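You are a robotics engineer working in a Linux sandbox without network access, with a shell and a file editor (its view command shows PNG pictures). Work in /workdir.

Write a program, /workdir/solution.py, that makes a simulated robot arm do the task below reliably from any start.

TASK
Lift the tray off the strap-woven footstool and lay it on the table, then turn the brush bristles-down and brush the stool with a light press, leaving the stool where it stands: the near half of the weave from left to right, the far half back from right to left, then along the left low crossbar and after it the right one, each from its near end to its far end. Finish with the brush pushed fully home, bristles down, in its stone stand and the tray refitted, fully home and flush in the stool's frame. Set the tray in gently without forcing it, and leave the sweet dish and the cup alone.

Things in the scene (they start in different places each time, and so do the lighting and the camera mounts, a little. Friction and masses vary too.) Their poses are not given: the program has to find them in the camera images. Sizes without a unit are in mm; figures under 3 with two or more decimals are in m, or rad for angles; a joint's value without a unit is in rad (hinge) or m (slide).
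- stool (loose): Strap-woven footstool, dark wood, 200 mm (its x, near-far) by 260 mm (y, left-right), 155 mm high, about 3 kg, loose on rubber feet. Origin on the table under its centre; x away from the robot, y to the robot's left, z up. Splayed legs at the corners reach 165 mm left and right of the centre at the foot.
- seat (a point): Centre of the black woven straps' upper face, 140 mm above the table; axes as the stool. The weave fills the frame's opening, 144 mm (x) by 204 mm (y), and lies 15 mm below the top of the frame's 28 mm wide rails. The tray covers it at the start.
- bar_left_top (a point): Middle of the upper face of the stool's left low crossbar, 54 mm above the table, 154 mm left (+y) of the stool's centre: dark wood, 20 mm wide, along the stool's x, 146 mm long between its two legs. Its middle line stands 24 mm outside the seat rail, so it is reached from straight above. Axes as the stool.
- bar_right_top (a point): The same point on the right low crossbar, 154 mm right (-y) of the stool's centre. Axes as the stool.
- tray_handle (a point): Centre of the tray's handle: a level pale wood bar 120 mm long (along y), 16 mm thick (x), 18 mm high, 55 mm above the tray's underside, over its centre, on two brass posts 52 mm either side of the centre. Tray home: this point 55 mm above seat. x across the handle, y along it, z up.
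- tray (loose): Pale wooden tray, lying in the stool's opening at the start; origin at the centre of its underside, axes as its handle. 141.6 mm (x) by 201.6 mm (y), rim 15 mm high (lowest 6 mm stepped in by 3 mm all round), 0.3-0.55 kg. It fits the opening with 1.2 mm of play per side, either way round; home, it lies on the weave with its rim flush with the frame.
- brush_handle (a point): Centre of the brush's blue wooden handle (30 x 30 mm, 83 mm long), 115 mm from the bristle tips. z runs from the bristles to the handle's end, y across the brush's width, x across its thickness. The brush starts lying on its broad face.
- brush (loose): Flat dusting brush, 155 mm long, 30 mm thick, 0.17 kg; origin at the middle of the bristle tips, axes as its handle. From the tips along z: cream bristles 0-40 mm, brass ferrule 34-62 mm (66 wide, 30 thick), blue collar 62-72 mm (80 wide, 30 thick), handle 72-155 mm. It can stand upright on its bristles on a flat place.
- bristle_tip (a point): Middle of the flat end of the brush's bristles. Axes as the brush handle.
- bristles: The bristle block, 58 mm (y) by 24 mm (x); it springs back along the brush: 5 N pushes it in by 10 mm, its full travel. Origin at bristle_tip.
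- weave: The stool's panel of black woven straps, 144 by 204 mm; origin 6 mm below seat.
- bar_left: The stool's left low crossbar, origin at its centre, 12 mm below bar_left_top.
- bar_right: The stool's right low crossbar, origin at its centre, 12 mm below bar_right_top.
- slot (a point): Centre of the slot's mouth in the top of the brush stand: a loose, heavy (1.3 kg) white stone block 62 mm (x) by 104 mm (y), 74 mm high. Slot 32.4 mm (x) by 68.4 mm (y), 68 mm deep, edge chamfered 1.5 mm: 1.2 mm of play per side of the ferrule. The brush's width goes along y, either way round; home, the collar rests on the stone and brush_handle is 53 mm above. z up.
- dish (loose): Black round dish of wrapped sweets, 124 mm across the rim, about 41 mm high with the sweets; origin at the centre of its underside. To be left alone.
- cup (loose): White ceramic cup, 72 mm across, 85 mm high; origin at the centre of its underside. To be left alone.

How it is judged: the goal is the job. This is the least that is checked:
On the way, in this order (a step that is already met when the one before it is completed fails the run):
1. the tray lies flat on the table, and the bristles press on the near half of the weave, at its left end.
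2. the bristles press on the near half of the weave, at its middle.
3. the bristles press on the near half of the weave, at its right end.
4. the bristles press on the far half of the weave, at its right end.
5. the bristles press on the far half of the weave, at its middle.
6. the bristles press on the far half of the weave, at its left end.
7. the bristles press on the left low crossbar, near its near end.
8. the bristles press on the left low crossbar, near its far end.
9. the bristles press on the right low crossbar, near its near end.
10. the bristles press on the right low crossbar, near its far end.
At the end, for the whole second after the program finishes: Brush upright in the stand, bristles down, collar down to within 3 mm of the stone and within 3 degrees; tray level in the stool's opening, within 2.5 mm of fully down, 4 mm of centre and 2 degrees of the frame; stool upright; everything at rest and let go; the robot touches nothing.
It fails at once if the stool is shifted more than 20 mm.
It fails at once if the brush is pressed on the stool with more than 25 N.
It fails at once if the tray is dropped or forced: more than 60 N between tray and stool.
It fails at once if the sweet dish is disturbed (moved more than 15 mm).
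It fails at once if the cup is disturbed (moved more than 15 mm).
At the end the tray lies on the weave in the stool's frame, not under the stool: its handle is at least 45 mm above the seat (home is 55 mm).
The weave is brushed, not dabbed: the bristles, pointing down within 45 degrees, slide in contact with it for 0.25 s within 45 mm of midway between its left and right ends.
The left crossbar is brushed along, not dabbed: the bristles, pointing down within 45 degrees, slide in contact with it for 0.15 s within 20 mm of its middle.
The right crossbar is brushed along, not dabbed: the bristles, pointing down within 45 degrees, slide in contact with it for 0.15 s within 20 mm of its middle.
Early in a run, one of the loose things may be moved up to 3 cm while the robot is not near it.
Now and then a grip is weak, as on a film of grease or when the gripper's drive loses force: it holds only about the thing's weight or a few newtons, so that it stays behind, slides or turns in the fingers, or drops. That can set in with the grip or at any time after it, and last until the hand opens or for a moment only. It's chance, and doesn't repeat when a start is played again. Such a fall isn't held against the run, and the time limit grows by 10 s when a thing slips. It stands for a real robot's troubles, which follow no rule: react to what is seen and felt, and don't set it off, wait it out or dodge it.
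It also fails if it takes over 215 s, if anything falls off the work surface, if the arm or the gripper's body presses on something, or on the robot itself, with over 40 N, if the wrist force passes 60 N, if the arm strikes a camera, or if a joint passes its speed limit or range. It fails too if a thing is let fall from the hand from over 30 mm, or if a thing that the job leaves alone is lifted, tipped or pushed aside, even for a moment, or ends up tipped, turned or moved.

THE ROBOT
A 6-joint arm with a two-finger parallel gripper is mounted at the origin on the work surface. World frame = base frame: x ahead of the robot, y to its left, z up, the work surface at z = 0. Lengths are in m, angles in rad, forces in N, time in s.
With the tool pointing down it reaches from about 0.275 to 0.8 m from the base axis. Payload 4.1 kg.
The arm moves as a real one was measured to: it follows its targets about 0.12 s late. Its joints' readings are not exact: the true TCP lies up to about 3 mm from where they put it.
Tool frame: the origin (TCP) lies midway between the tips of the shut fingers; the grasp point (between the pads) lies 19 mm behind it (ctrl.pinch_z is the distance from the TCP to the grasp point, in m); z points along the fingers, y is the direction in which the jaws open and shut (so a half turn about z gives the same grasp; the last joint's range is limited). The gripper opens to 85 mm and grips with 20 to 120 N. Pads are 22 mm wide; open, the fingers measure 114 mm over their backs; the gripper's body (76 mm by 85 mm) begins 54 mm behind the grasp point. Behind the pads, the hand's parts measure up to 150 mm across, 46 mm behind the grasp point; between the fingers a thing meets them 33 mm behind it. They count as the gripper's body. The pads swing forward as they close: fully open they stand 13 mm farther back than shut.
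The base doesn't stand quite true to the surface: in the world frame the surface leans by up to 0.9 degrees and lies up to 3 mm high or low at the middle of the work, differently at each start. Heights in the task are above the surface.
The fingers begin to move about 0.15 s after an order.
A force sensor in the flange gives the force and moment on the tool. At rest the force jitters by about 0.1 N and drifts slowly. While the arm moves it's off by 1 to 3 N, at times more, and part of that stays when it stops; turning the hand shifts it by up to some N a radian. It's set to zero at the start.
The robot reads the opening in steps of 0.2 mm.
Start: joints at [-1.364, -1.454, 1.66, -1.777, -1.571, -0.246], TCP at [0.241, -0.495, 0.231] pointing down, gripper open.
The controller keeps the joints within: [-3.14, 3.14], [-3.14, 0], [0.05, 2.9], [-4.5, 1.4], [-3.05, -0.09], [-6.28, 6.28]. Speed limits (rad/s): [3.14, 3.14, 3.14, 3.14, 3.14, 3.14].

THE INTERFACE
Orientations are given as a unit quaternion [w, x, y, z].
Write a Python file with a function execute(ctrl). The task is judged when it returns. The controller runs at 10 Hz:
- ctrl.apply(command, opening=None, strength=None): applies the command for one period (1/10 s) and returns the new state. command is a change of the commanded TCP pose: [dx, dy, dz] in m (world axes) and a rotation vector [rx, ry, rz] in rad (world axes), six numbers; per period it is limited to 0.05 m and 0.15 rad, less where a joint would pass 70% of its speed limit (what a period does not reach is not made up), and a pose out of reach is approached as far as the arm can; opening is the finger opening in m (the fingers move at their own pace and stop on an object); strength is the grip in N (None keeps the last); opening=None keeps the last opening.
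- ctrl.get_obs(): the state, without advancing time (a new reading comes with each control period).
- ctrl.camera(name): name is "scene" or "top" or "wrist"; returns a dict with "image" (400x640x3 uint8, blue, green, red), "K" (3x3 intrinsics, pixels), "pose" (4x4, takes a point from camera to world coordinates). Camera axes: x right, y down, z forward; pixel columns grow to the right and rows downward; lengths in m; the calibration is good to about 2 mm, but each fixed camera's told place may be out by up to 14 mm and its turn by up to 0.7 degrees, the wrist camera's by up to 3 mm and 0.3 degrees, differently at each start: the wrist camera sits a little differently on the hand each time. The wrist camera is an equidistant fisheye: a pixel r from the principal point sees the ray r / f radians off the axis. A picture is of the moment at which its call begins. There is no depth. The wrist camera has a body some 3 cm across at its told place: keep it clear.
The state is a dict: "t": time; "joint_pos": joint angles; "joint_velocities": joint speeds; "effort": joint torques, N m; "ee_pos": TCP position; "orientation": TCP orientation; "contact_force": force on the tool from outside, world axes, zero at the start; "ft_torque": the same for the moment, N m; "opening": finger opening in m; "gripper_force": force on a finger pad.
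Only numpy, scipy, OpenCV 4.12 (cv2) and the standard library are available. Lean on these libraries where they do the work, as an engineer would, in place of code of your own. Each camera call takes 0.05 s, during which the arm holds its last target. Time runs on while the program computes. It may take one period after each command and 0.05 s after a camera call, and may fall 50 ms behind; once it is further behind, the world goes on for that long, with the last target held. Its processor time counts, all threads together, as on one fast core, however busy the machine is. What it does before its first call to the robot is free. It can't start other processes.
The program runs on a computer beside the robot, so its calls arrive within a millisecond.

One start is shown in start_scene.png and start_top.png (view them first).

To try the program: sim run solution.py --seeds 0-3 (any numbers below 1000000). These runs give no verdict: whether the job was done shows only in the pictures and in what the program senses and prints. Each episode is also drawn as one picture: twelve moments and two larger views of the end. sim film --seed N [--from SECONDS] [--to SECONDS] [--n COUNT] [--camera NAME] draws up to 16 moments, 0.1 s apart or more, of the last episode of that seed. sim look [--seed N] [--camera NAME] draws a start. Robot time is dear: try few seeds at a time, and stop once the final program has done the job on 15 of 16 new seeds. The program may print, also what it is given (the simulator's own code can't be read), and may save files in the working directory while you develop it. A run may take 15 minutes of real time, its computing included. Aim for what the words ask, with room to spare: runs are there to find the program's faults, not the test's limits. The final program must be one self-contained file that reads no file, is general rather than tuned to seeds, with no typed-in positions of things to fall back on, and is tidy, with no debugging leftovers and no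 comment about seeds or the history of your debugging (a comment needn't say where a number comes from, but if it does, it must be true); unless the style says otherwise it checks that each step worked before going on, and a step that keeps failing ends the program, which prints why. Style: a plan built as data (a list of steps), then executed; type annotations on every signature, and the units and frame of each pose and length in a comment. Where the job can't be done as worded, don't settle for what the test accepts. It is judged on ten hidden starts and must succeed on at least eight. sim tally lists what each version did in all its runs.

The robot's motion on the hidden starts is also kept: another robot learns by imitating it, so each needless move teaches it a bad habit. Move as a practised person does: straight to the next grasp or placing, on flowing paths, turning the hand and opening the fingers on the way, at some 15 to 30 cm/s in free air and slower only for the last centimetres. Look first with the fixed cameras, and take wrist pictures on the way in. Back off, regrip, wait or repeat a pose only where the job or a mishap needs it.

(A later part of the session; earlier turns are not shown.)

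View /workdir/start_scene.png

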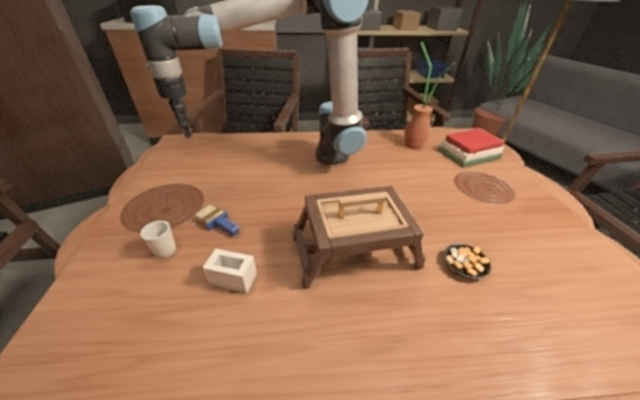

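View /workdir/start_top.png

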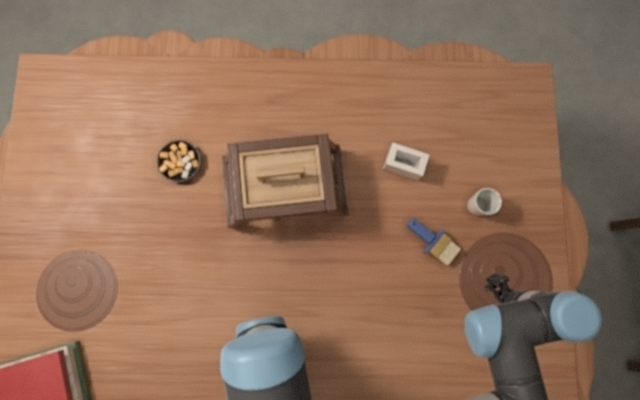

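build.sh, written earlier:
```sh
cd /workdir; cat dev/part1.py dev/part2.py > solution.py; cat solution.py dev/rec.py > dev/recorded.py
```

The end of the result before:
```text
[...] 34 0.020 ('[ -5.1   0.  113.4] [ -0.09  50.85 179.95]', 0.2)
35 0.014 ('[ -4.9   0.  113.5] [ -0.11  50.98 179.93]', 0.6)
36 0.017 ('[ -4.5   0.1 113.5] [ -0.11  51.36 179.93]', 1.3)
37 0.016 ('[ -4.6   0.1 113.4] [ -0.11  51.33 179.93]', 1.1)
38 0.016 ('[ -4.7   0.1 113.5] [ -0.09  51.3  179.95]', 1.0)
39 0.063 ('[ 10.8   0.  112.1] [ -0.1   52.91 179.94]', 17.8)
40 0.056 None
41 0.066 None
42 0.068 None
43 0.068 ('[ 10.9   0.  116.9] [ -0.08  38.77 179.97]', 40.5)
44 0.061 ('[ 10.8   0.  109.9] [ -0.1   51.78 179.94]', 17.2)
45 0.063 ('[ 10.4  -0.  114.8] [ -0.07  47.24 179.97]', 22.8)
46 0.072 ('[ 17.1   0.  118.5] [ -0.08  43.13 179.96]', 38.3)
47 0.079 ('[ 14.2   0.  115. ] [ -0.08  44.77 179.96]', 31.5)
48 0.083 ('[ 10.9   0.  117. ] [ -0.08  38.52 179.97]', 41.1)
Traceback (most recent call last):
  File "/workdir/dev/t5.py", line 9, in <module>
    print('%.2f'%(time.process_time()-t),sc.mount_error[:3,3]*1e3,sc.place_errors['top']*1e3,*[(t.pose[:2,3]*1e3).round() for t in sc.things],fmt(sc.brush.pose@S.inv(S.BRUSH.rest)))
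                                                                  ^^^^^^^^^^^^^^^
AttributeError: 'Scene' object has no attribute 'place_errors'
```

```bash
cd /workdir; python3 - <<'E'
s=open('dev/part1.py').read()
s=s.replace("""    paint=[*WOODWORK, (corners(OPENING), STRAPS)],
""","""    paint=[*WOODWORK, (corners(box(144, 204, (140, 140))), STRAPS),
           *((corners(rail)[1::2], DARK_WOOD) for rail in RAILS)],
""")
s=s.replace("""    solid=np.array([*mirrored(box((72, 100), 260, (119, 155)), [0]),
                    *mirrored(box(200, (102, 130), (119, 155)), [1]),
                    box(144, 204, (128, 140)), box(24, 290, (30, 54)), *CROSSBARS,
""","""    solid=np.array([*RAILS, *CROSSBARS, box(144, 204, (128, 140)), box(24, 290, (30, 54)),
""")
s=s.replace("CROSSBARS = ","RAILS = mirrored(box((72, 100), 260, (119, 155)), [0]) + mirrored(box(200, (102, 130), (119, 155)), [1])\nCROSSBARS = ")
s=s.replace("DARK_WOOD: Colour = (-0.55, -0.04, 0.1)","DARK_WOOD: Colour = (-0.5, -0.03, 0.1)")
open('dev/part1.py','w').write(s)
E
sh dev/build.sh; sed -i "s/place_errors\['top'\]/top_error/" dev/t5.py
cat >> dev/t9.py <<'E'
ims=[]
for k in (38,40,44,45,47,48):
    c.k=k;sc.grip=r['pics'][34]['grip'];v=sc.view('wrist');v=sc.screened(v,sc.brush);T=v.screens[0][1]
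    G=T@S.inv(S.shift(.0109,0,.117)@S.turn(y=np.radians(38.7))@S.turn(x=np.pi)) if k>38 else T@sc.grip
    ft=S.fit_edges(S.PRESSED_BRUSH,G,v,np.array([.003,.0003,.003,.003,.03,.003]));print(k,fmt(S.inv(ft.pose)@T),ft.agreed)
    ims.append(draw(S,v,[(S.PRESSED_BRUSH,ft.pose)],2,(190,60,490,400)))
cv2.imwrite('pics/z.png',grid(ims,3))
E
python3 dev/t9.py | grep -v '^.. 0\.'
```

View /workdir/pics/z.png

```text
[552.9 -24.4   1.2] [-14.04   0.     0.  ]
      [553.3 -23.4   1.3] [-13.94   0.     0.09] 86 0.65
14 (0, 0) True 0.020
      [554.8   4.3   1.2] [-15.26  -0.     0.01] 49 0.58
14 (0, 0.028) False 0.017
      [574.4 -44.8   1.3] [-14.31   0.     0.01] 109 0.21
      [553.3 -23.3   1.3] [-13.92   0.     0.09] 86 0.65
14 (0.02, -0.02) True 0.058
      [553.  -23.7   1.8] [-14.15  -0.02  -0.04] 129 0.79
      [550.  -22.8   3. ] [-13.98  -0.09  -0.08] 126 0.66
15 (0, 0) True 0.064
      [557.1   2.9   2.1] [-14.64  -0.08   0.04] 115 0.53
15 (0, 0.028) False 0.019
      [575.2 -43.7   1. ] [-14.31   0.04   0.04] 163 0.39
      [550.2 -22.9   3. ] [-13.99  -0.11  -0.06] 126 0.74
15 (0.02, -0.02) True 0.062
      [551.6 -23.7   1.4] [-14.17  -0.03   0.01] 118 0.79
      [551.4 -23.7   1.4] [-14.19   0.01   0.02] 120 0.85
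16 (0, 0) True 0.056
      [553.9   3.    2.4] [-13.83  -0.11   0.1 ] 133 0.53
      [551.4 -23.7   1.4] [-14.17  -0.01   0.01] 120 0.81
16 (0, 0.028) True 0.057
      [576.  -44.6   1.2] [-14.61   0.01  -0.  ] 122 0.28
      [551.4 -23.7   1.4] [-14.11  -0.     0.05] 120 0.86
16 (0.02, -0.02) True 0.058
      [553.7 -24.7   0.7] [-14.2    0.     0.09] 69 0.82
32 (0, 0) True 0.015
      [550.2   2.    1.3] [-14.09  -0.    -0.04] 58 0.57
32 (0, 0.028) False 0.015
      [573.3 -45.4   0.9] [-13.3    0.     0.04] 77 0.23
32 (0.02, -0.02) False 0.014
      [553.4 -24.6   1. ] [-14.11  -0.01   0.  ] 171 0.70
      [553.5 -24.7   0.9] [-14.11  -0.03  -0.02] 169 0.71
33 (0, 0) True 0.060
      [553.5   2.4   0.6] [-14.14   0.01   0.02] 173 0.25
      [553.4 -24.6   1.1] [-14.17  -0.02   0.01] 166 0.75
33 (0, 0.028) True 0.063
      [574.3 -45.8   1.5] [-13.98  -0.01   0.06] 160 0.38
      [551.6 -32.1   0.9] [-14.07  -0.01   0.03] 173 0.17
33 (0.02, -0.02) False 0.060
      [552.8 -24.5   1. ] [-14.26   0.01   0.02] 80 0.73
34 (0, 0) True 0.019
      [552.    2.    0.3] [-14.05   0.     0.01] 85 0.00
34 (0, 0.028) False 0.019
      [573.8 -45.7   1. ] [-14.37   0.01   0.02] 79 0.50
34 (0.02, -0.02) False 0.017
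      [553.1 -23.9   0.5] [-14.1   -0.01   0.28] 151 0.74
38 (0, 0) True 0.022
      [557.1   0.8   1.5] [-14.9   -0.05  -0.05] 180 0.10
      [547.2 -33.7   3.7] [-13.92  -0.14   0.27] 139 0.40
38 (0, 0.028) False 0.063
      [574.  -44.1   0.6] [-14.52   0.02   0.02] 134 0.33
38 (0.02, -0.02) False 0.022
      [553.2 -24.    0.7] [-14.48   0.07   0.14] 162 0.67
      [549.1 -42.5  -0. ] [-14.46  -0.02  -0.01] 175 0.20
39 (0, 0) True 0.080
      [557.9   3.1   1.3] [-14.95  -0.03  -0.06] 168 0.30
      [549.7 -39.1   0.1] [-14.24  -0.04   0.08] 175 0.30
39 (0, 0.028) False 0.082
      [573.8 -44.2   1. ] [-14.49  -0.03   0.03] 163 0.47
      [546.2 -46.8   1.6] [-14.62   0.    -0.08] 178 0.10
39 (0.02, -0.02) False 0.084
38 [ -4.7   0.1 113.5] [ -0.09  51.32 179.95] 0.8648648648648649
40 [  9.4  -0.  118.5] [   0.01   38.55 -179.99] 0.21052631578947367
44 [  8.6   0.  117.9] [ -0.01  39.82 180.  ] 0.23684210526315788
45 [  9.   -0.  118.1] [   0.     39.96 -180.  ] 0.2631578947368421
47 [  8.6   0.  118.3] [   0.     39.41 -179.99] 0.42105263157894735
48 [  9.2  -0.  118. ] [ -0.01  40.02 180.  ] 0.3157894736842105
```

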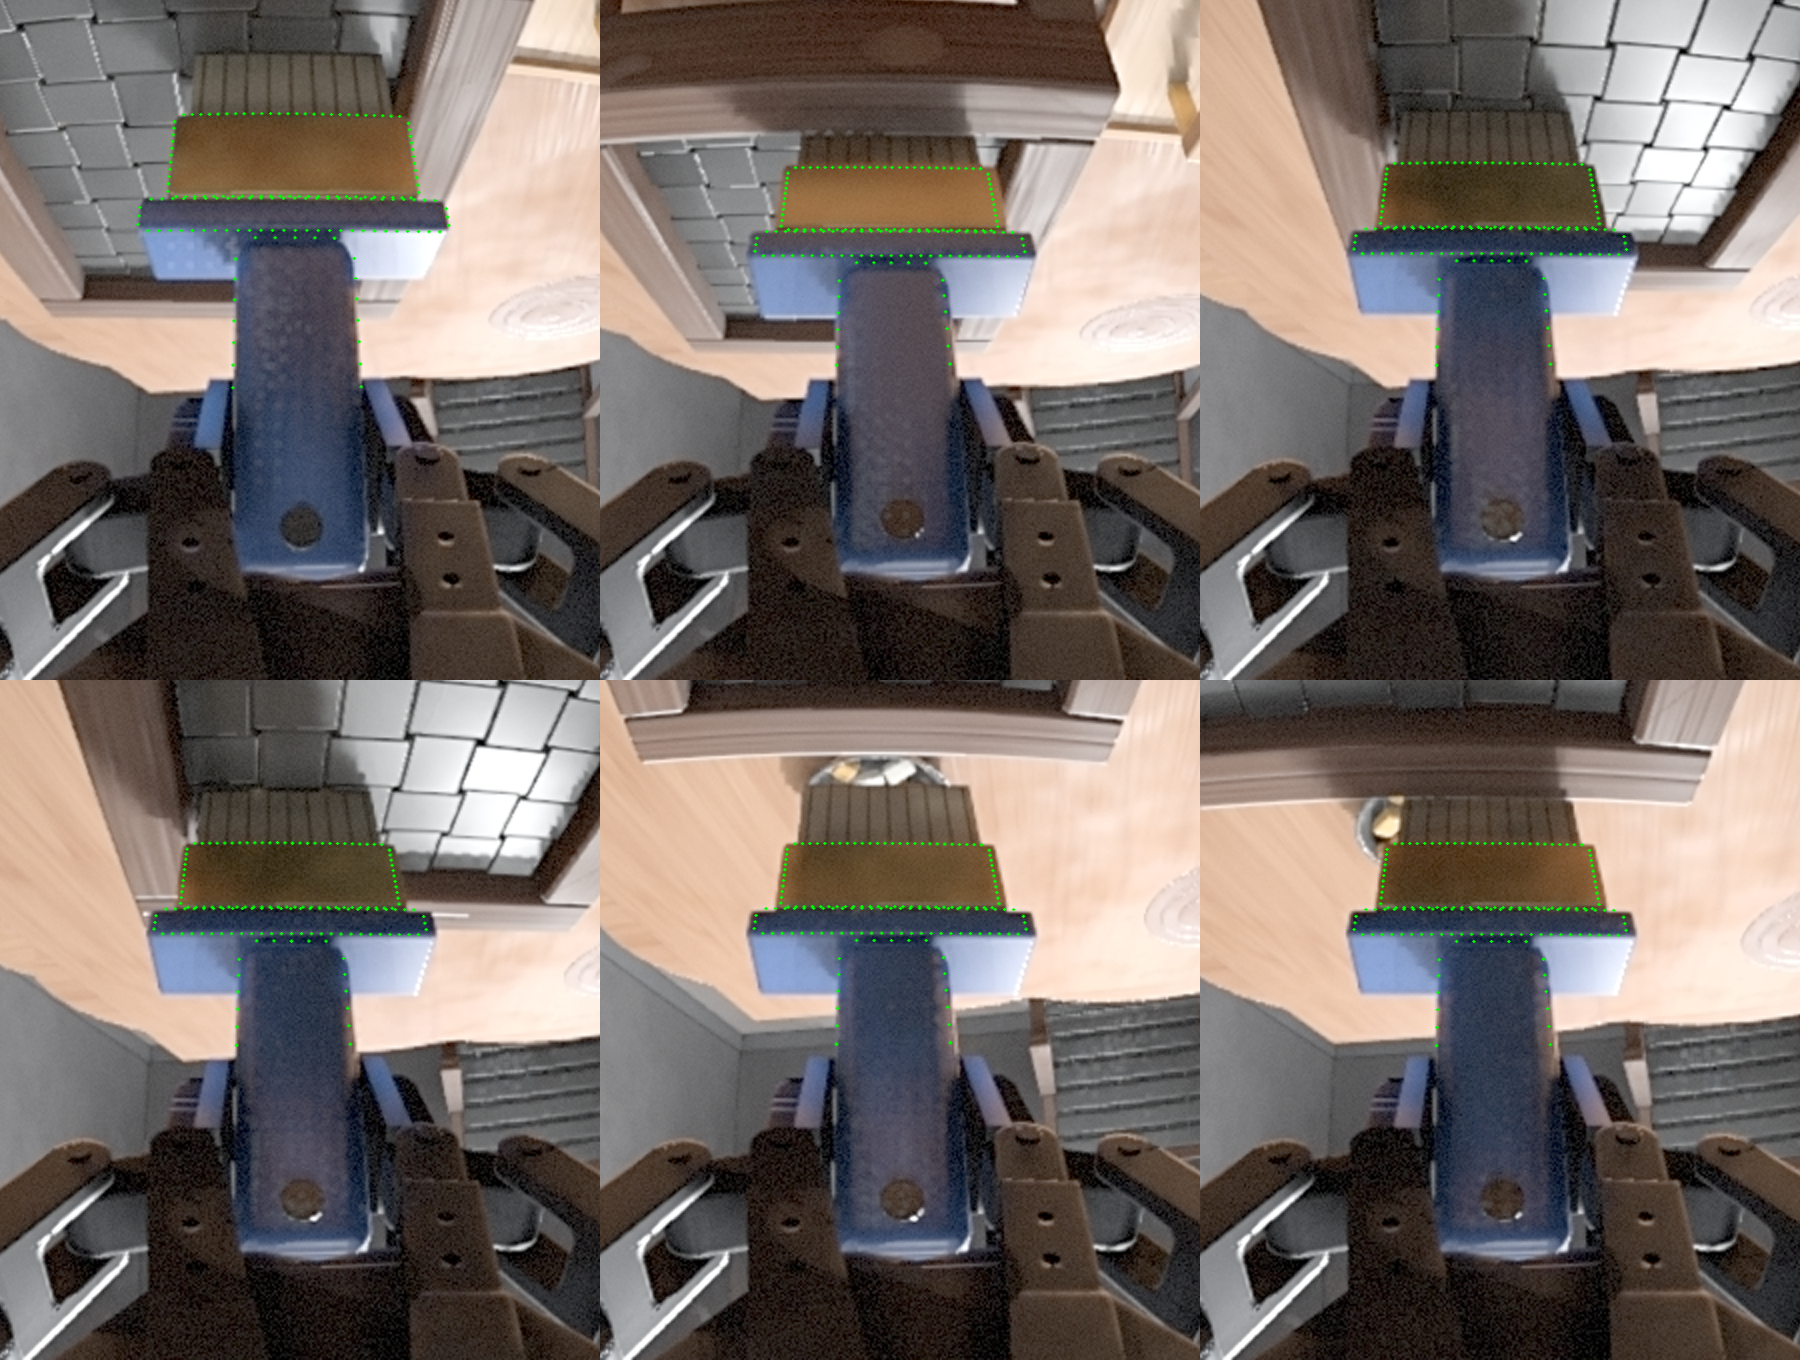

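```bash
cd /workdir; python3 - <<'E'
s=open('dev/part1.py').read()
s=s.replace("edges(COLLAR, 3, 1, BROAD, False)","edges(COLLAR, 3, 1, BROAD + TOP, False)")
open('dev/part1.py','w').write(s)
s=open('dev/part2.py').read()
s=s.replace("""            spread = np.r_[np.where(shut, 0, 0.008), np.where(shut, 0.35, 0)]
            pads = (inv(self.grip) @ shift(z=-PINCH))[:3, 3]
            pose, overlap = hunt(shape, [blob], expected, spread, pads, 100, 5)
            fit = fit_edges(shape, pose, view, doubt)
""","""            spread = np.r_[0.001, 0.001, 0.008, np.where(shut, 0.35, 0)]
            pads = (inv(self.grip) @ shift(z=-PINCH))[:3, 3]
            pose, overlap = hunt(shape, [blob], expected, spread, pads, 100, 5)
            loose = np.r_[np.where(shut, 0.0003, 0.01), np.where(shut, 0.15, 0.003)]
            fit = fit_edges(shape, pose, view, loose, (10, 8, 6, 4, 3, 2))
""")
s=s.replace("""                moved = fit_edges(shape, guess, view, doubt)
                if score > 0.3 and moved.agreed > fit.agreed + 0.1:
                    fit = moved
""","""                away = unit((guess[:3, 3] - view.eye) * [1, 1, 0])
                for offset in (0, 0.008, -0.008) if score > 0.3 else ():
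                    moved = fit_edges(shape, shift(*offset * away) @ guess, view, doubt)
                    fit = moved if moved.agreed > fit.agreed + 0.1 else fit
                    if fit.good:
                        break
""")
s=s.replace("""        self.mount_error = inv(tcp) @ pads.pose
""","""        self.mount_error = inv(tcp) @ pads.pose
        self.mount = inv(pads.pose) @ wrist.pose
""")
s=s.replace("replace(wrist, pose=tcp @ inv(pads.pose) @ wrist.pose)","replace(wrist, pose=tcp @ self.mount)")
s=s.replace("""        self.top_error =""","""        self.mount = np.eye(4)        # the wrist camera's pose in the tool frame
        self.top_error =""",1)
a=s.index("    def require_sighting");b=s.index("    # ---- moving")
s=s[:a]+'''    def await_sighting(self, thing: Thing) -> bool:
        """Whether the watched thing has just been sighted, or is within the next two pictures."""
        for _ in range(9):
            if self.arm.time - thing.sighted < 1.5:
                return True
            self.arm.tick()
        return False

'''+s[b:]
s=s.replace("""    def rise(self""","""    def approach(self, thing: Thing, target: Target) -> None:
        \"\"\"Travel to a TCP target at a thing, sighting it on the way or else from farther back.\"\"\"
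        self.watched = thing
        self.travel(target)
        if self.await_sighting(thing):
            return
        middle = carry(thing.pose, thing.shape.bounds.mean(1))[0]
        in_view = (target() @ self.scene.mount @ shift(0.08, -0.06, 0.38))[:3, 3]
        vantage = shift(*middle - in_view) @ target()
        self.travel(lambda: vantage)
        if not self.await_sighting(thing):
            thing.lost = thing.shape in (TRAY, BRUSH)
            raise Trouble(f"the wrist camera does not find the {thing.name}")
        self.travel(target)

    def rise(self""")
s=s.replace("""        self.watched, arm.opening = thing, width + 0.03
        self.travel(short_by(0.075))
        self.require_sighting(thing)
""","""        arm.opening = width + 0.03
        self.approach(thing, short_by(0.075))
""")
s=s.replace("""        self.require_sighting(brush)
""","")
s=s.replace("""            self.watched = None if len(self.touches) else scene.stool
            self.travel(self.holding_at(tips_at(stroke.start, RAIL + ROOM)))
            if self.watched:
                self.require_sighting(scene.stool)
            self.watched = None
""","""            clear = self.holding_at(tips_at(stroke.start, RAIL + ROOM))
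            if len(self.touches):
                self.travel(clear)
            else:
                self.approach(scene.stool, clear)
        self.watched = None
""")
s=s.replace("""        self.watched = stand
        self.travel(self.holding_at(lambda: shift(z=STAND_SOCKET.mouth + 0.05) @ self.brush_home()))
        self.require_sighting(stand)
""","""        self.approach(stand, self.holding_at(lambda: shift(z=STAND_SOCKET.mouth + 0.05) @ self.brush_home()))
""")
s=s.replace("def travel(self, target: Target, room: float = ROOM)","def travel(self, target: Target)").replace("plan_route(self.scene, goal, room)","plan_route(self.scene, goal)").replace("goal: Pose, room: float) -> Array","goal: Pose) -> Array").replace("that leaves room (m).","that leaves room.").replace("np.maximum(1 - clearance / room, 0) ** 3","(1 - clearance / ROOM) ** 3")
open('dev/part2.py','w').write(s)
s=open('dev/part1.py').read()
s=s.replace("@dataclass(frozen=True)\nclass Shape","@dataclass(frozen=True, eq=False)\nclass Shape")
open('dev/part1.py','w').write(s)
E
sh dev/build.sh; python3 dev/t9.py | grep -v '^   '; python3 dev/t5.py | cut -c1-150
```

```text
[552.9 -24.4   1.2] [-14.04   0.     0.  ]
14 (0, 0) True 0.017
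14 (0, 0.028) False 0.020
14 (0.02, -0.02) True 0.064
15 (0, 0) True 0.076
15 (0, 0.028) False 0.021
15 (0.02, -0.02) True 0.080
16 (0, 0) True 0.060
16 (0, 0.028) True 0.084
16 (0.02, -0.02) True 0.068
32 (0, 0) True 0.020
32 (0, 0.028) False 0.018
32 (0.02, -0.02) False 0.020
33 (0, 0) True 0.063
33 (0, 0.028) True 0.063
33 (0.02, -0.02) True 0.089
34 (0, 0) True 0.018
34 (0, 0.028) False 0.022
34 (0.02, -0.02) False 0.022
38 (0, 0) True 0.025
38 (0, 0.028) True 0.089
38 (0.02, -0.02) False 0.017
39 (0, 0) True 0.068
39 (0, 0.028) False 0.112
39 (0.02, -0.02) False 0.117
28 0.021 ('[ -3.9   0.1 113.9] [ -0.07  51.15 179.97]', 1.8)
29 0.029 ('[ -3.7   0.1 114.1] [ -0.06  51.16 179.99]', 2.1)
30 0.021 ('[ -5.6   0.  114. ] [ -0.11  49.52 179.94]', 2.4)
31 0.023 ('[ -4.9   0.1 113.8] [ -0.12  50.75 179.92]', 0.7)
32 0.027 ('[ -4.2  -0.1 114.1] [ -0.12  50.88 179.91]', 1.4)
33 0.023 ('[ -4.2   0.  113.9] [ -0.13  51.13 179.9 ]', 1.5)
34 0.019 ('[ -4.7   0.  113.6] [ -0.1   50.97 179.95]', 0.8)
35 0.020 ('[ -4.4   0.  113.8] [ -0.11  51.18 179.93]', 1.3)
36 0.018 ('[ -4.2   0.1 113.7] [ -0.1   51.47 179.94]', 1.7)
37 0.018 ('[ -4.4   0.1 113.6] [ -0.1   51.32 179.93]', 1.4)
38 0.018 ('[ -4.6   0.1 113.6] [ -0.08  51.24 179.95]', 1.1)
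39 0.074 None
40 0.081 None
41 0.087 None
42 0.088 None
43 0.082 ('[ -0.5   1.  116.4] [ -0.07  26.89 179.99]', 53.0)
44 0.082 ('[  0.   -0.9 106.8] [ -0.08  44.09 179.96]', 19.7)
45 0.081 ('[  1.   -1.2 108.1] [ -0.08  39.58 179.97]', 28.8)
46 0.066 ('[  0.4  -1.8 107. ] [ -0.08  40.98 179.97]', 25.8)
47 0.073 ('[ -0.6  -0.2 111. ] [ -0.08  37.78 179.97]', 30.4)
48 0.069 ('[ -0.4  -0.8 114. ] [ -0.07  27.72 179.99]', 50.7)
38 [ -4.6   0.1 113.6] [ -0.09  51.24 179.95] 0.9206349206349206
40 [  7.1   0.  116.7] [   0.01   38.31 -179.99] 0.0
44 [  2.9   0.1 113.6] [ -0.01  38.54 179.98] 0.05
45 [  4.    0.1 114.4] [ -0.01  38.9  179.99] 0.25
47 [  3.9   0.  114.3] [   0.01   38.66 -180.  ] 0.0
48 [  3.3   0.1 113.7] [ -0.    38.6  179.99] 0.0
0.46 [-0.6  1.3 -0.8] [-1.9  3.8 -0. ] [560. -30.] [560. -30.] [ 358. -426.] [ 643. -334.] [ 472. -541.] [634. 290.] [ 429.  -389.     0.1] [-152.56  
0.41 [-0.3 -1.6 -0.4] [-12.3  24.6   0. ] [544.  35.] [544.  35.] [ 359. -476.] [611. 326.] [ 488. -550.] [ 608. -334.] [ 416.7 -420.8   -0. ] [-136.4
0.36 [-1.3  0.8  0.1] [10.3  4.6  0. ] [532. -27.] [532. -27.] [ 339. -445.] [ 643. -323.] [ 499. -527.] [610. 325.] [ 407.4 -403.2   -0.2] [-148.6   
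0.44 [ 1.6  0.6 -2. ] [-2.1 -1.8  0. ] [524. -36.] [524. -36.] [ 367. -474.] [613. 326.] [ 541. -562.] [ 613. -328.] [ 425.1 -419.    -0.2] [-137.    
0.44 [1.8 0.5 1.9] [-16.9   9.    0. ] [575.  -9.] [575.  -9.] [ 378. -445.] [622. 336.] [ 538. -534.] [ 637. -312.] [ 438.7 -392.8   -0. ] [-139.    
0.42 [3.1 1.2 1.1] [-4.5  9.8  0. ] [565.  18.] [565.  18.] [ 327. -426.] [ 619. -334.] [ 484. -526.] [613. 323.] [ 392.9 -381.    -0.2] [-145.66    0
0.53 [ 0.7  1.3 -2.1] [-3.3 -3.5 -0. ] [551. -19.] [551. -19.] [ 367. -471.] [ 608. -336.] [ 476. -564.] [587. 339.] [ 415.4 -406.9    0. ] [-127.27  
0.52 [ 1.1 -0.5 -0.7] [ 6.5 -0.7  0. ] [548.  39.] [548.  39.] [ 370. -453.] [599. 325.] [ 470. -536.] [ 635. -317.] [ 435.1 -406.5   -0.6] [-144.49  
0.61 [ 0.3 -0.6 -0.7] [-2.  -3.1 -0. ] [540.  41.] [540.  41.] [ 330. -452.] [607. 309.] [ 475. -558.] [ 610. -324.] [ 396.3 -406.9    0.3] [-145.56  
0.64 [ 0.9  1.6 -0.8] [10.5  9.3 -0. ] [564. -25.] [564. -25.] [ 327. -454.] [ 619. -324.] [ 526. -519.] [589. 324.] [ 396.9 -415.     0.1] [-150.76  
0.48 [-0.4 -1.4  0.9] [-7.5  8.  -0. ] [571. -34.] [571. -34.] [ 351. -425.] [621. 334.] [ 531. -554.] [ 603. -320.] [ 414.5 -377.1    0.4] [-142.99  
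0.39 [-1.5  1.3  0.8] [-12.    3.5   0. ] [522. -10.] [522. -10.] [ 379. -446.] [617. 302.] [ 476. -547.] [ 623. -328.] [ 438.4 -391.7   -0.4] [-137.4
0.62 [ 1.8  0.2 -1.8] [-7.6 17.  -0. ] [540.  37.] [540.  37.] [ 381. -429.] [ 628. -320.] [ 544. -527.] [604. 292.] [ 439.2 -374.4    0.2] [-136.63  
0.47 [ 0.7  1.9 -1.2] [14. 12.  0.] [562.  32.] [562.  32.] [ 380. -426.] [ 627. -342.] [ 522. -519.] [594. 312.] [ 429.8 -363.7   -0.6] [-128.81   -0
0.38 [-0.3  1.1 -0.5] [ 1.6 13.4  0. ] [558. -17.] [558. -17.] [ 354. -446.] [618. 347.] [ 534. -541.] [ 609. -316.] [ 423.6 -406.7   -0.3] [-150.45  
0.46 [ 1.4 -2.2 -1.9] [-0.1  6.2  0. ] [554.  26.] [554.  26.] [ 352. -426.] [617. 345.] [ 536. -549.] [ 614. -336.] [ 398.9 -361.5   -0.9] [-126.03
```

```bash
cd /workdir; sed -n '1,9p' dev/t9.py > dev/t10.py; cat >> dev/t10.py <<'E'
sc.tray.shape=S.TRAY;sc.stool.pose=true;sc.held=sc.brush;ims=[]
for k in (40,45,47):
    c.k=k;sc.grip=r['pics'][34]['grip'];v=sc.view('wrist');v=sc.screened(v,sc.brush);T=v.screens[0][1];res=[]
    b=S.find_blob(S.BRUSH,v,T[:3,3],.15)
    for a in range(20,50,3):
      for x in (-6,-2,2):
        for z in (106,109,112,115,118):
          G=T@S.inv(S.shift(x/1e3,0,z/1e3)@S.turn(y=np.radians(a))@S.turn(x=np.pi))
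          ft=S.fit_edges(S.PRESSED_BRUSH,G,v,np.array([.01,.0003,.01,.003,.15,.003]),(6,4,3,2));res.append((ft.agreed,a,x,z,ft.pose))
    res.sort(key=lambda x:-x[0])
    for x in res[:4]+res[20:21]:print(k,x[:4],fmt(S.inv(x[4])@T),b.overlap(S.BRUSH,x[4][None]))
    ims.append(draw(S,v,[(S.PRESSED_BRUSH,res[0][4])],2,(190,60,490,400)))
    im=v.image.copy();pr=np.isfinite(S.first_hit(b.eye,b.rays,S.BRUSH.solid[2:],res[0][4]))
    for p,i,q in zip(v.project(b.eye+b.rays),b.inside,pr):cv2.circle(im,tuple(p.astype(int)),1,(255*int(i),255*int(q),255*int(i!=q)),-1)
    ims.append(cv2.resize(im[60:400,190:490],None,fx=2,fy=2))
cv2.imwrite('pics/z.png',grid(ims[::2]+ims[1::2],3))
E
python3 dev/t10.py
```

View /workdir/pics/z.png

```text
40 (0.8333333333333334, 35, 2, 118) [ -0.5   0.  110.6] [  0.01  36.87 180.  ] [0.5]
40 (0.8253968253968254, 32, 2, 118) [ -0.6   0.  110.5] [   0.01   36.97 -180.  ] [0.5]
40 (0.8095238095238095, 32, 2, 115) [ -0.7   0.  110.3] [   0.01   37.22 -179.99] [0.5]
40 (0.8, 29, -6, 112) [ -0.9   0.1 110.2] [   0.01   36.94 -179.99] [0.5]
40 (0.7698412698412699, 35, -6, 109) [ -0.7   0.  110. ] [   0.02   37.55 -179.98] [0.5]
45 (0.9523809523809523, 47, 2, 109) [ -0.2  -0.  110.9] [ -0.01  38.63 179.99] [0.8]
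45 (0.9444444444444444, 38, -6, 106) [ -0.3  -0.  110.9] [ -0.    38.46 180.  ] [0.8]
45 (0.9444444444444444, 38, -2, 106) [ -0.3  -0.  110.9] [ -0.    38.47 180.  ] [0.8]
45 (0.9444444444444444, 38, -2, 109) [ -0.3  -0.  110.9] [ -0.01  38.46 179.99] [0.8]
45 (0.9365079365079365, 44, 2, 109) [ -0.2  -0.  110.9] [ -0.    38.55 180.  ] [0.8]
47 (0.792, 26, -6, 115) [ -1.7   0.  110.7] [ -0.01  36.93 179.98] [0.8]
47 (0.7857142857142857, 32, -6, 106) [ -1.3   0.  110.5] [ -0.01  37.48 179.99] [0.8]
47 (0.7857142857142857, 35, -6, 109) [ -1.5   0.  110.7] [ -0.01  37.19 179.99] [0.8]
47 (0.7857142857142857, 38, -2, 112) [ -1.7   0.  110.8] [ -0.01  36.97 179.99] [0.8]
47 (0.7698412698412699, 41, -6, 106) [ -0.5   0.  110.8] [ -0.01  38.34 179.99] [0.8]
```

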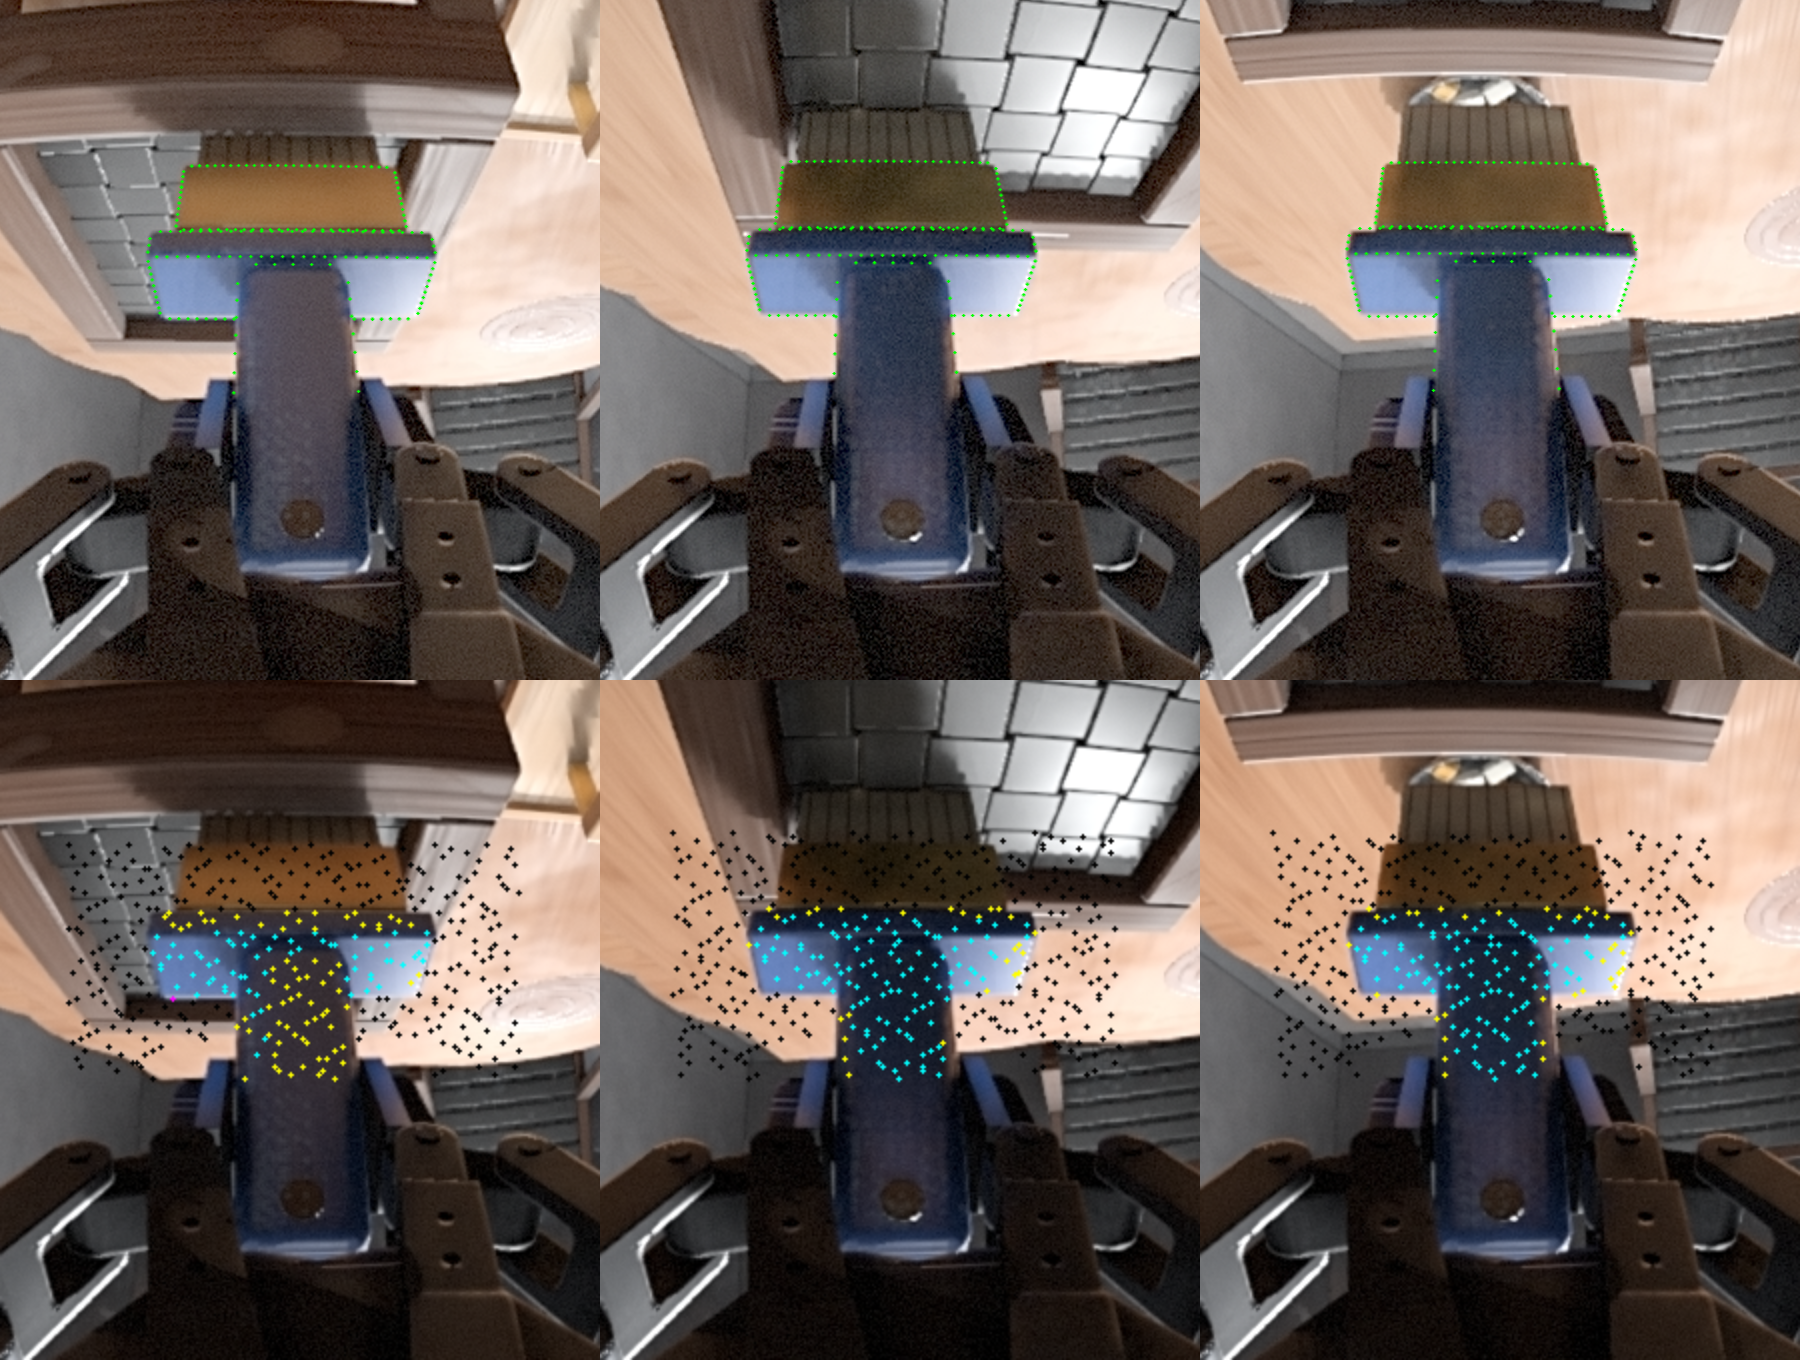

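```bash
cd /workdir; python3 - <<'E'
s=open('dev/part1.py').read()
s=s.replace('''@dataclass(frozen=True)
class Blob:''','''def edge_support(shape: Shape, poses: Array, like: Pose, view: View) -> Array:
    """For poses (m, 4, 4), how much contrast (0 to 1) lies across the edges that show at like."""
    points, along = (part[::3] for part in visible_edges(shape, like, view))
    where = view.project(carry(like, points))
    across = 2 * unit(view.project(carry(like, points + 1e-5 * along)) - where)[:, ::-1] * [1, -1]
    where = view.project(carry(poses, points))
    contrast = norm(np.log(view.sample(where + across) / view.sample(where - across)))
    return np.minimum(contrast / 0.4, 1).mean(1)


def screws(steps: Array, pivot: Array) -> Array:
    """Poses (n, 4, 4) from rows of a translation (m) and a rotation vector (rad) about pivot."""
    moves = np.tile(np.eye(4), (len(steps), 1, 1))
    moves[:, :3, :3] = Rotation.from_rotvec(steps[:, 3:]).as_matrix()
    moves[:, :3, 3] = steps[:, :3] + pivot - moves[:, :3, :3] @ pivot
    return moves


@dataclass(frozen=True)
class Blob:''')
a=s.index("def hunt(")
s=s[:a]+'''def hunt(shape: Shape, blobs: Sequence[Blob], start: Pose, pivot: Array) -> Pose:
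    """The pose near start that best covers the blobs, by a shrinking random search about pivot."""
    random, count = np.random.default_rng(0), 150
    poses, scores = start[None], np.zeros(0)
    for scale in np.geomspace(1, 0.04, 12):
        moves = screws(random.normal(size=(count, 6)) * np.repeat([0.015, 0.45], 3) * scale, pivot)
        poses = np.vstack([poses, poses[np.arange(count) % len(poses)] @ moves])
        scores = np.r_[scores, np.mean([blob.overlap(shape, poses[len(scores):]) for blob in blobs], axis=0)]
        best = np.argsort(-scores)[:12]
        poses, scores = poses[best], scores[best]
    return poses[0]
'''
open('dev/part1.py','w').write(s)
s=open('dev/part2.py').read()
s=s.replace("pose, _ = hunt(shape, blobs, start, np.repeat([0.015, 0.45], 3), pivot, 150, 12)","pose = hunt(shape, blobs, start, pivot)")
a=s.index("    def measure_grip");b=s.index("    def locate")
s=s[:a]+'''    def measure_grip(self, view: View, shape: Shape) -> Fit:
        """Fit the held thing in a wrist picture; the fit's pose is in the tool frame."""
        tcp = view.screens[0][1]
        expected, view = tcp @ self.grip, self.screened(view, self.held)
        # Between the pads a thing can only slide, and turn about the direction they shut in.
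        shut = np.abs(self.grip[1, :3]) > 0.7
        doubt = np.r_[np.where(shut, 0.0003, 0.003), np.where(shut, 0.03, 0.003)]
        fit = fit_edges(shape, expected, view, doubt, (5, 3, 2))
        if not fit.good and fit.seen > 60:
            steps = np.array([(0, 0, slide, *angle * shut) for slide in np.arange(-0.03, 0.021, 0.0025)
                              for angle in np.arange(-0.9, 0.9, 0.035)])
            poses = expected @ screws(steps, (inv(self.grip) @ shift(z=-PINCH))[:3, 3])
            loose = np.r_[np.where(shut, 0.0003, 0.008), np.where(shut, 0.12, 0.003)]
            for index in np.argsort(-edge_support(shape, poses, expected, view))[:4]:
                moved = fit_edges(shape, poses[index], view, loose, (6, 4, 3, 2))
                if moved.good and moved.agreed > fit.agreed + 0.15:
                    fit = moved
                    break
        return replace(fit, pose=inv(tcp) @ fit.pose)

'''+s[b:]
s=s.replace("""        grip = scene.measure_grip(view, PRESSED_BRUSH if self.pressing else thing.shape)
        if grip is None:
            return
""","""        fit = scene.measure_grip(view, PRESSED_BRUSH if self.pressing else thing.shape)
        grip = fit.pose
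        if not fit.good:
            self.misses += fit.seen > 60 and fit.agreed < 0.35
            if self.misses == 2 and thing is scene.brush and not self.committed:
                self.slipping = True
                self.arm.halt(self.arm.commanded)
                raise Trouble("the brush has turned out of sight in the fingers")
            return
        self.misses = 0
""")
s=s.replace("""        self.committed = False  ""","""        self.misses = 0                      # pictures in a row that should have shown it and did not
        self.committed = False  """)
s=s.replace("""        grip, self.picture_time = scene.measure_grip(scene.view('wrist'), thing.shape), arm.time
        self.first_grip = scene.grip = scene.grip if grip is None else grip
""","""        fit, self.picture_time = scene.measure_grip(scene.view('wrist'), thing.shape), arm.time
        self.first_grip = scene.grip = fit.pose if fit.good else scene.grip
""")
s=s.replace("self.slipping = self.committed = self.pressing = False","self.slipping, self.committed, self.pressing, self.misses = False, False, False, 0")
s=s.replace("""            grip = scene.measure_grip(scene.view('wrist'), BRUSH)
            scene.grip = scene.grip if grip is None else grip
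""","")
s=s.replace("""        elif tilt(pose) > 0.9 and""","""        elif self.misses >= 2:
            self.lay_brush_blind()
        elif tilt(pose) > 0.9 and""")
s=s.replace("""    def standing_place""","""    def lay_brush_blind(self) -> None:
        \"\"\"Lower a brush whose pose in the hand is unknown until it touches, and leave it there.\"\"\"
        arm, scene = self.arm, self.scene
        self.rise(max(RAIL + BRUSH_LENGTH - arm.lead[2, 3], 0.01) if arm.lead[2, 3] > 0.15 else 0.01)
        place = self.standing_place()[:3, 3]
        above = displaced(arm.lead, place + min(arm.lead[2, 3] - place[2], BRUSH_LENGTH) * UP - arm.lead[:3, 3])
        self.travel(lambda: above)
        arm.lower([(displaced(above, (place[2] + 0.03 - above[2, 3]) * UP), 0.03)], 3)
        self.let_go()
        scene.brush.lost = True

    def standing_place""")
s=s.replace("BRISTLE_STIFFNESS =","BRUSH_LENGTH = 0.155\nBRISTLE_STIFFNESS =")
open('dev/part2.py','w').write(s)
s=open('dev/t9.py').read()
s=s[:s.index("ims=[]")].replace("None if g is None else (fmt(S.inv(g)),round(S.misfit(S.BRUSH,g,sc.grip)*1e3,1))","fmt(S.inv(g.pose)),g.agreed")
open('dev/t9.py','w').write(s)
E
sh dev/build.sh; python3 dev/t9.py | tail -12;  sim run dev/recorded.py --seeds 0-0; python3 dev/show.py 2 12 99
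```

```text
37 0.016 [ -4.4   0.1 113.6] [ -0.1   51.32 179.93] 0.7698412698412699
38 0.019 [ -4.6   0.1 113.6] [ -0.08  51.24 179.95] 0.9126984126984127
39 0.066 [ -3.   -0.1 112.5] [ -0.08  47.3  179.95] 0.8809523809523809
40 0.064 [ -0.6   0.1 110.2] [ -0.06  37.56 179.99] 0.7698412698412699
41 0.064 [ -0.6   0.1 110.3] [ -0.06  37.32 179.98] 0.8333333333333334
42 0.065 [ -0.    0.  110.5] [ -0.07  38.9  179.97] 0.8333333333333334
43 0.063 [ -2.1   0.  110.6] [ -0.08  36.89 179.97] 0.7380952380952381
44 0.066 [ -0.5   0.  110.8] [ -0.08  38.34 179.96] 0.8650793650793651
45 0.061 [ -0.3   0.  110.9] [ -0.08  38.38 179.96] 0.9285714285714286
46 0.071 [ -1.2   0.  110.8] [ -0.08  37.49 179.97] 0.8412698412698413
47 0.065 [ -0.7   0.  110.8] [ -0.09  37.98 179.96] 0.7777777777777778
48 0.060 [ -0.4   0.  110.9] [ -0.07  38.21 179.98] 0.8492063492063492
seed 0: stopped at 52.93 s: the program stopped with an error, or used up its computing time (52.93 s, 0.12 s of it while the program computed)
  peaks (forces smoothed over 0.04 s; joint_speed as a share of its limit): {'wrist_N': 10.12, 'joint_speed': 0.47}
  printed:
    Traceback (most recent call last):
      File "/workdir/dev/recorded.py", line 1578, in execute
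        print(p,'end t=%.1f'%_REC.get('t',0)); _pk.dump(_REC,open(p,'wb'))
                                               ~~~~~~~~^^^^^^^^^^^^^^^^^^^
    OSError: [Errno 27] File too large
    36.0 s, put the brush in its stand: the arm does not reach its target
    Done in 52.9 s.
    /workdir/runs/r002.pkl end t=52.9
seed 0 drawn, picture: /workdir/pics/film_20_0.png
1 run
Traceback (most recent call last):
  File "/workdir/dev/show.py", line 3, in <module>
    r=pickle.load(open('runs/r%03d.pkl'%int(sys.argv[1]),'rb'));a,b=map(float,sys.argv[2:4]) if len(sys.argv)>3 else (0,999);mode=sys.argv[4] if len(sys.argv)>4 else 'ef'
_pickle.UnpicklingError: pickle data was truncated
```

View /workdir/pics/film_20_0.png

```bash
cd /workdir; ls -la runs; df -h . | tail -1; wc -l solution.py
```

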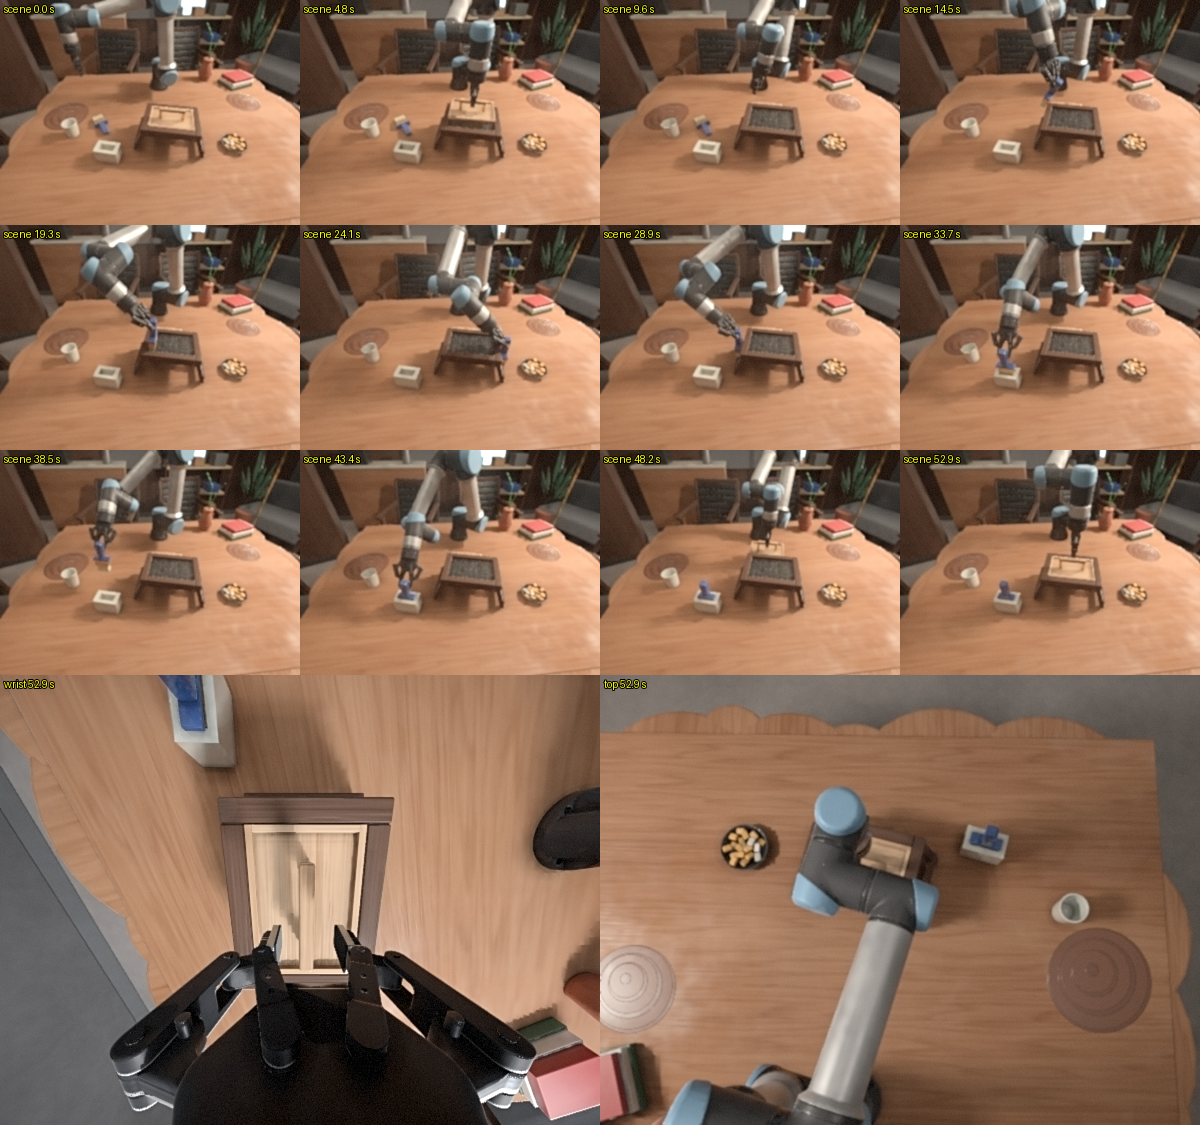

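```text
total 110752
drwxr-xr-x 2 agent agent     4096 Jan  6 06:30 .
drwxr-xr-x 6 agent agent     4096 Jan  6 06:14 ..
-rw-r--r-- 1 agent agent  8482755 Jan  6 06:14 r000.pkl
-rw-r--r-- 1 agent agent 37808303 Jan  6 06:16 r001.pkl
-rw-r--r-- 1 agent agent 67108864 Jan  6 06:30 r002.pkl
/dev/vda        252G  2.1G   80G   3% /
1538 solution.py
```

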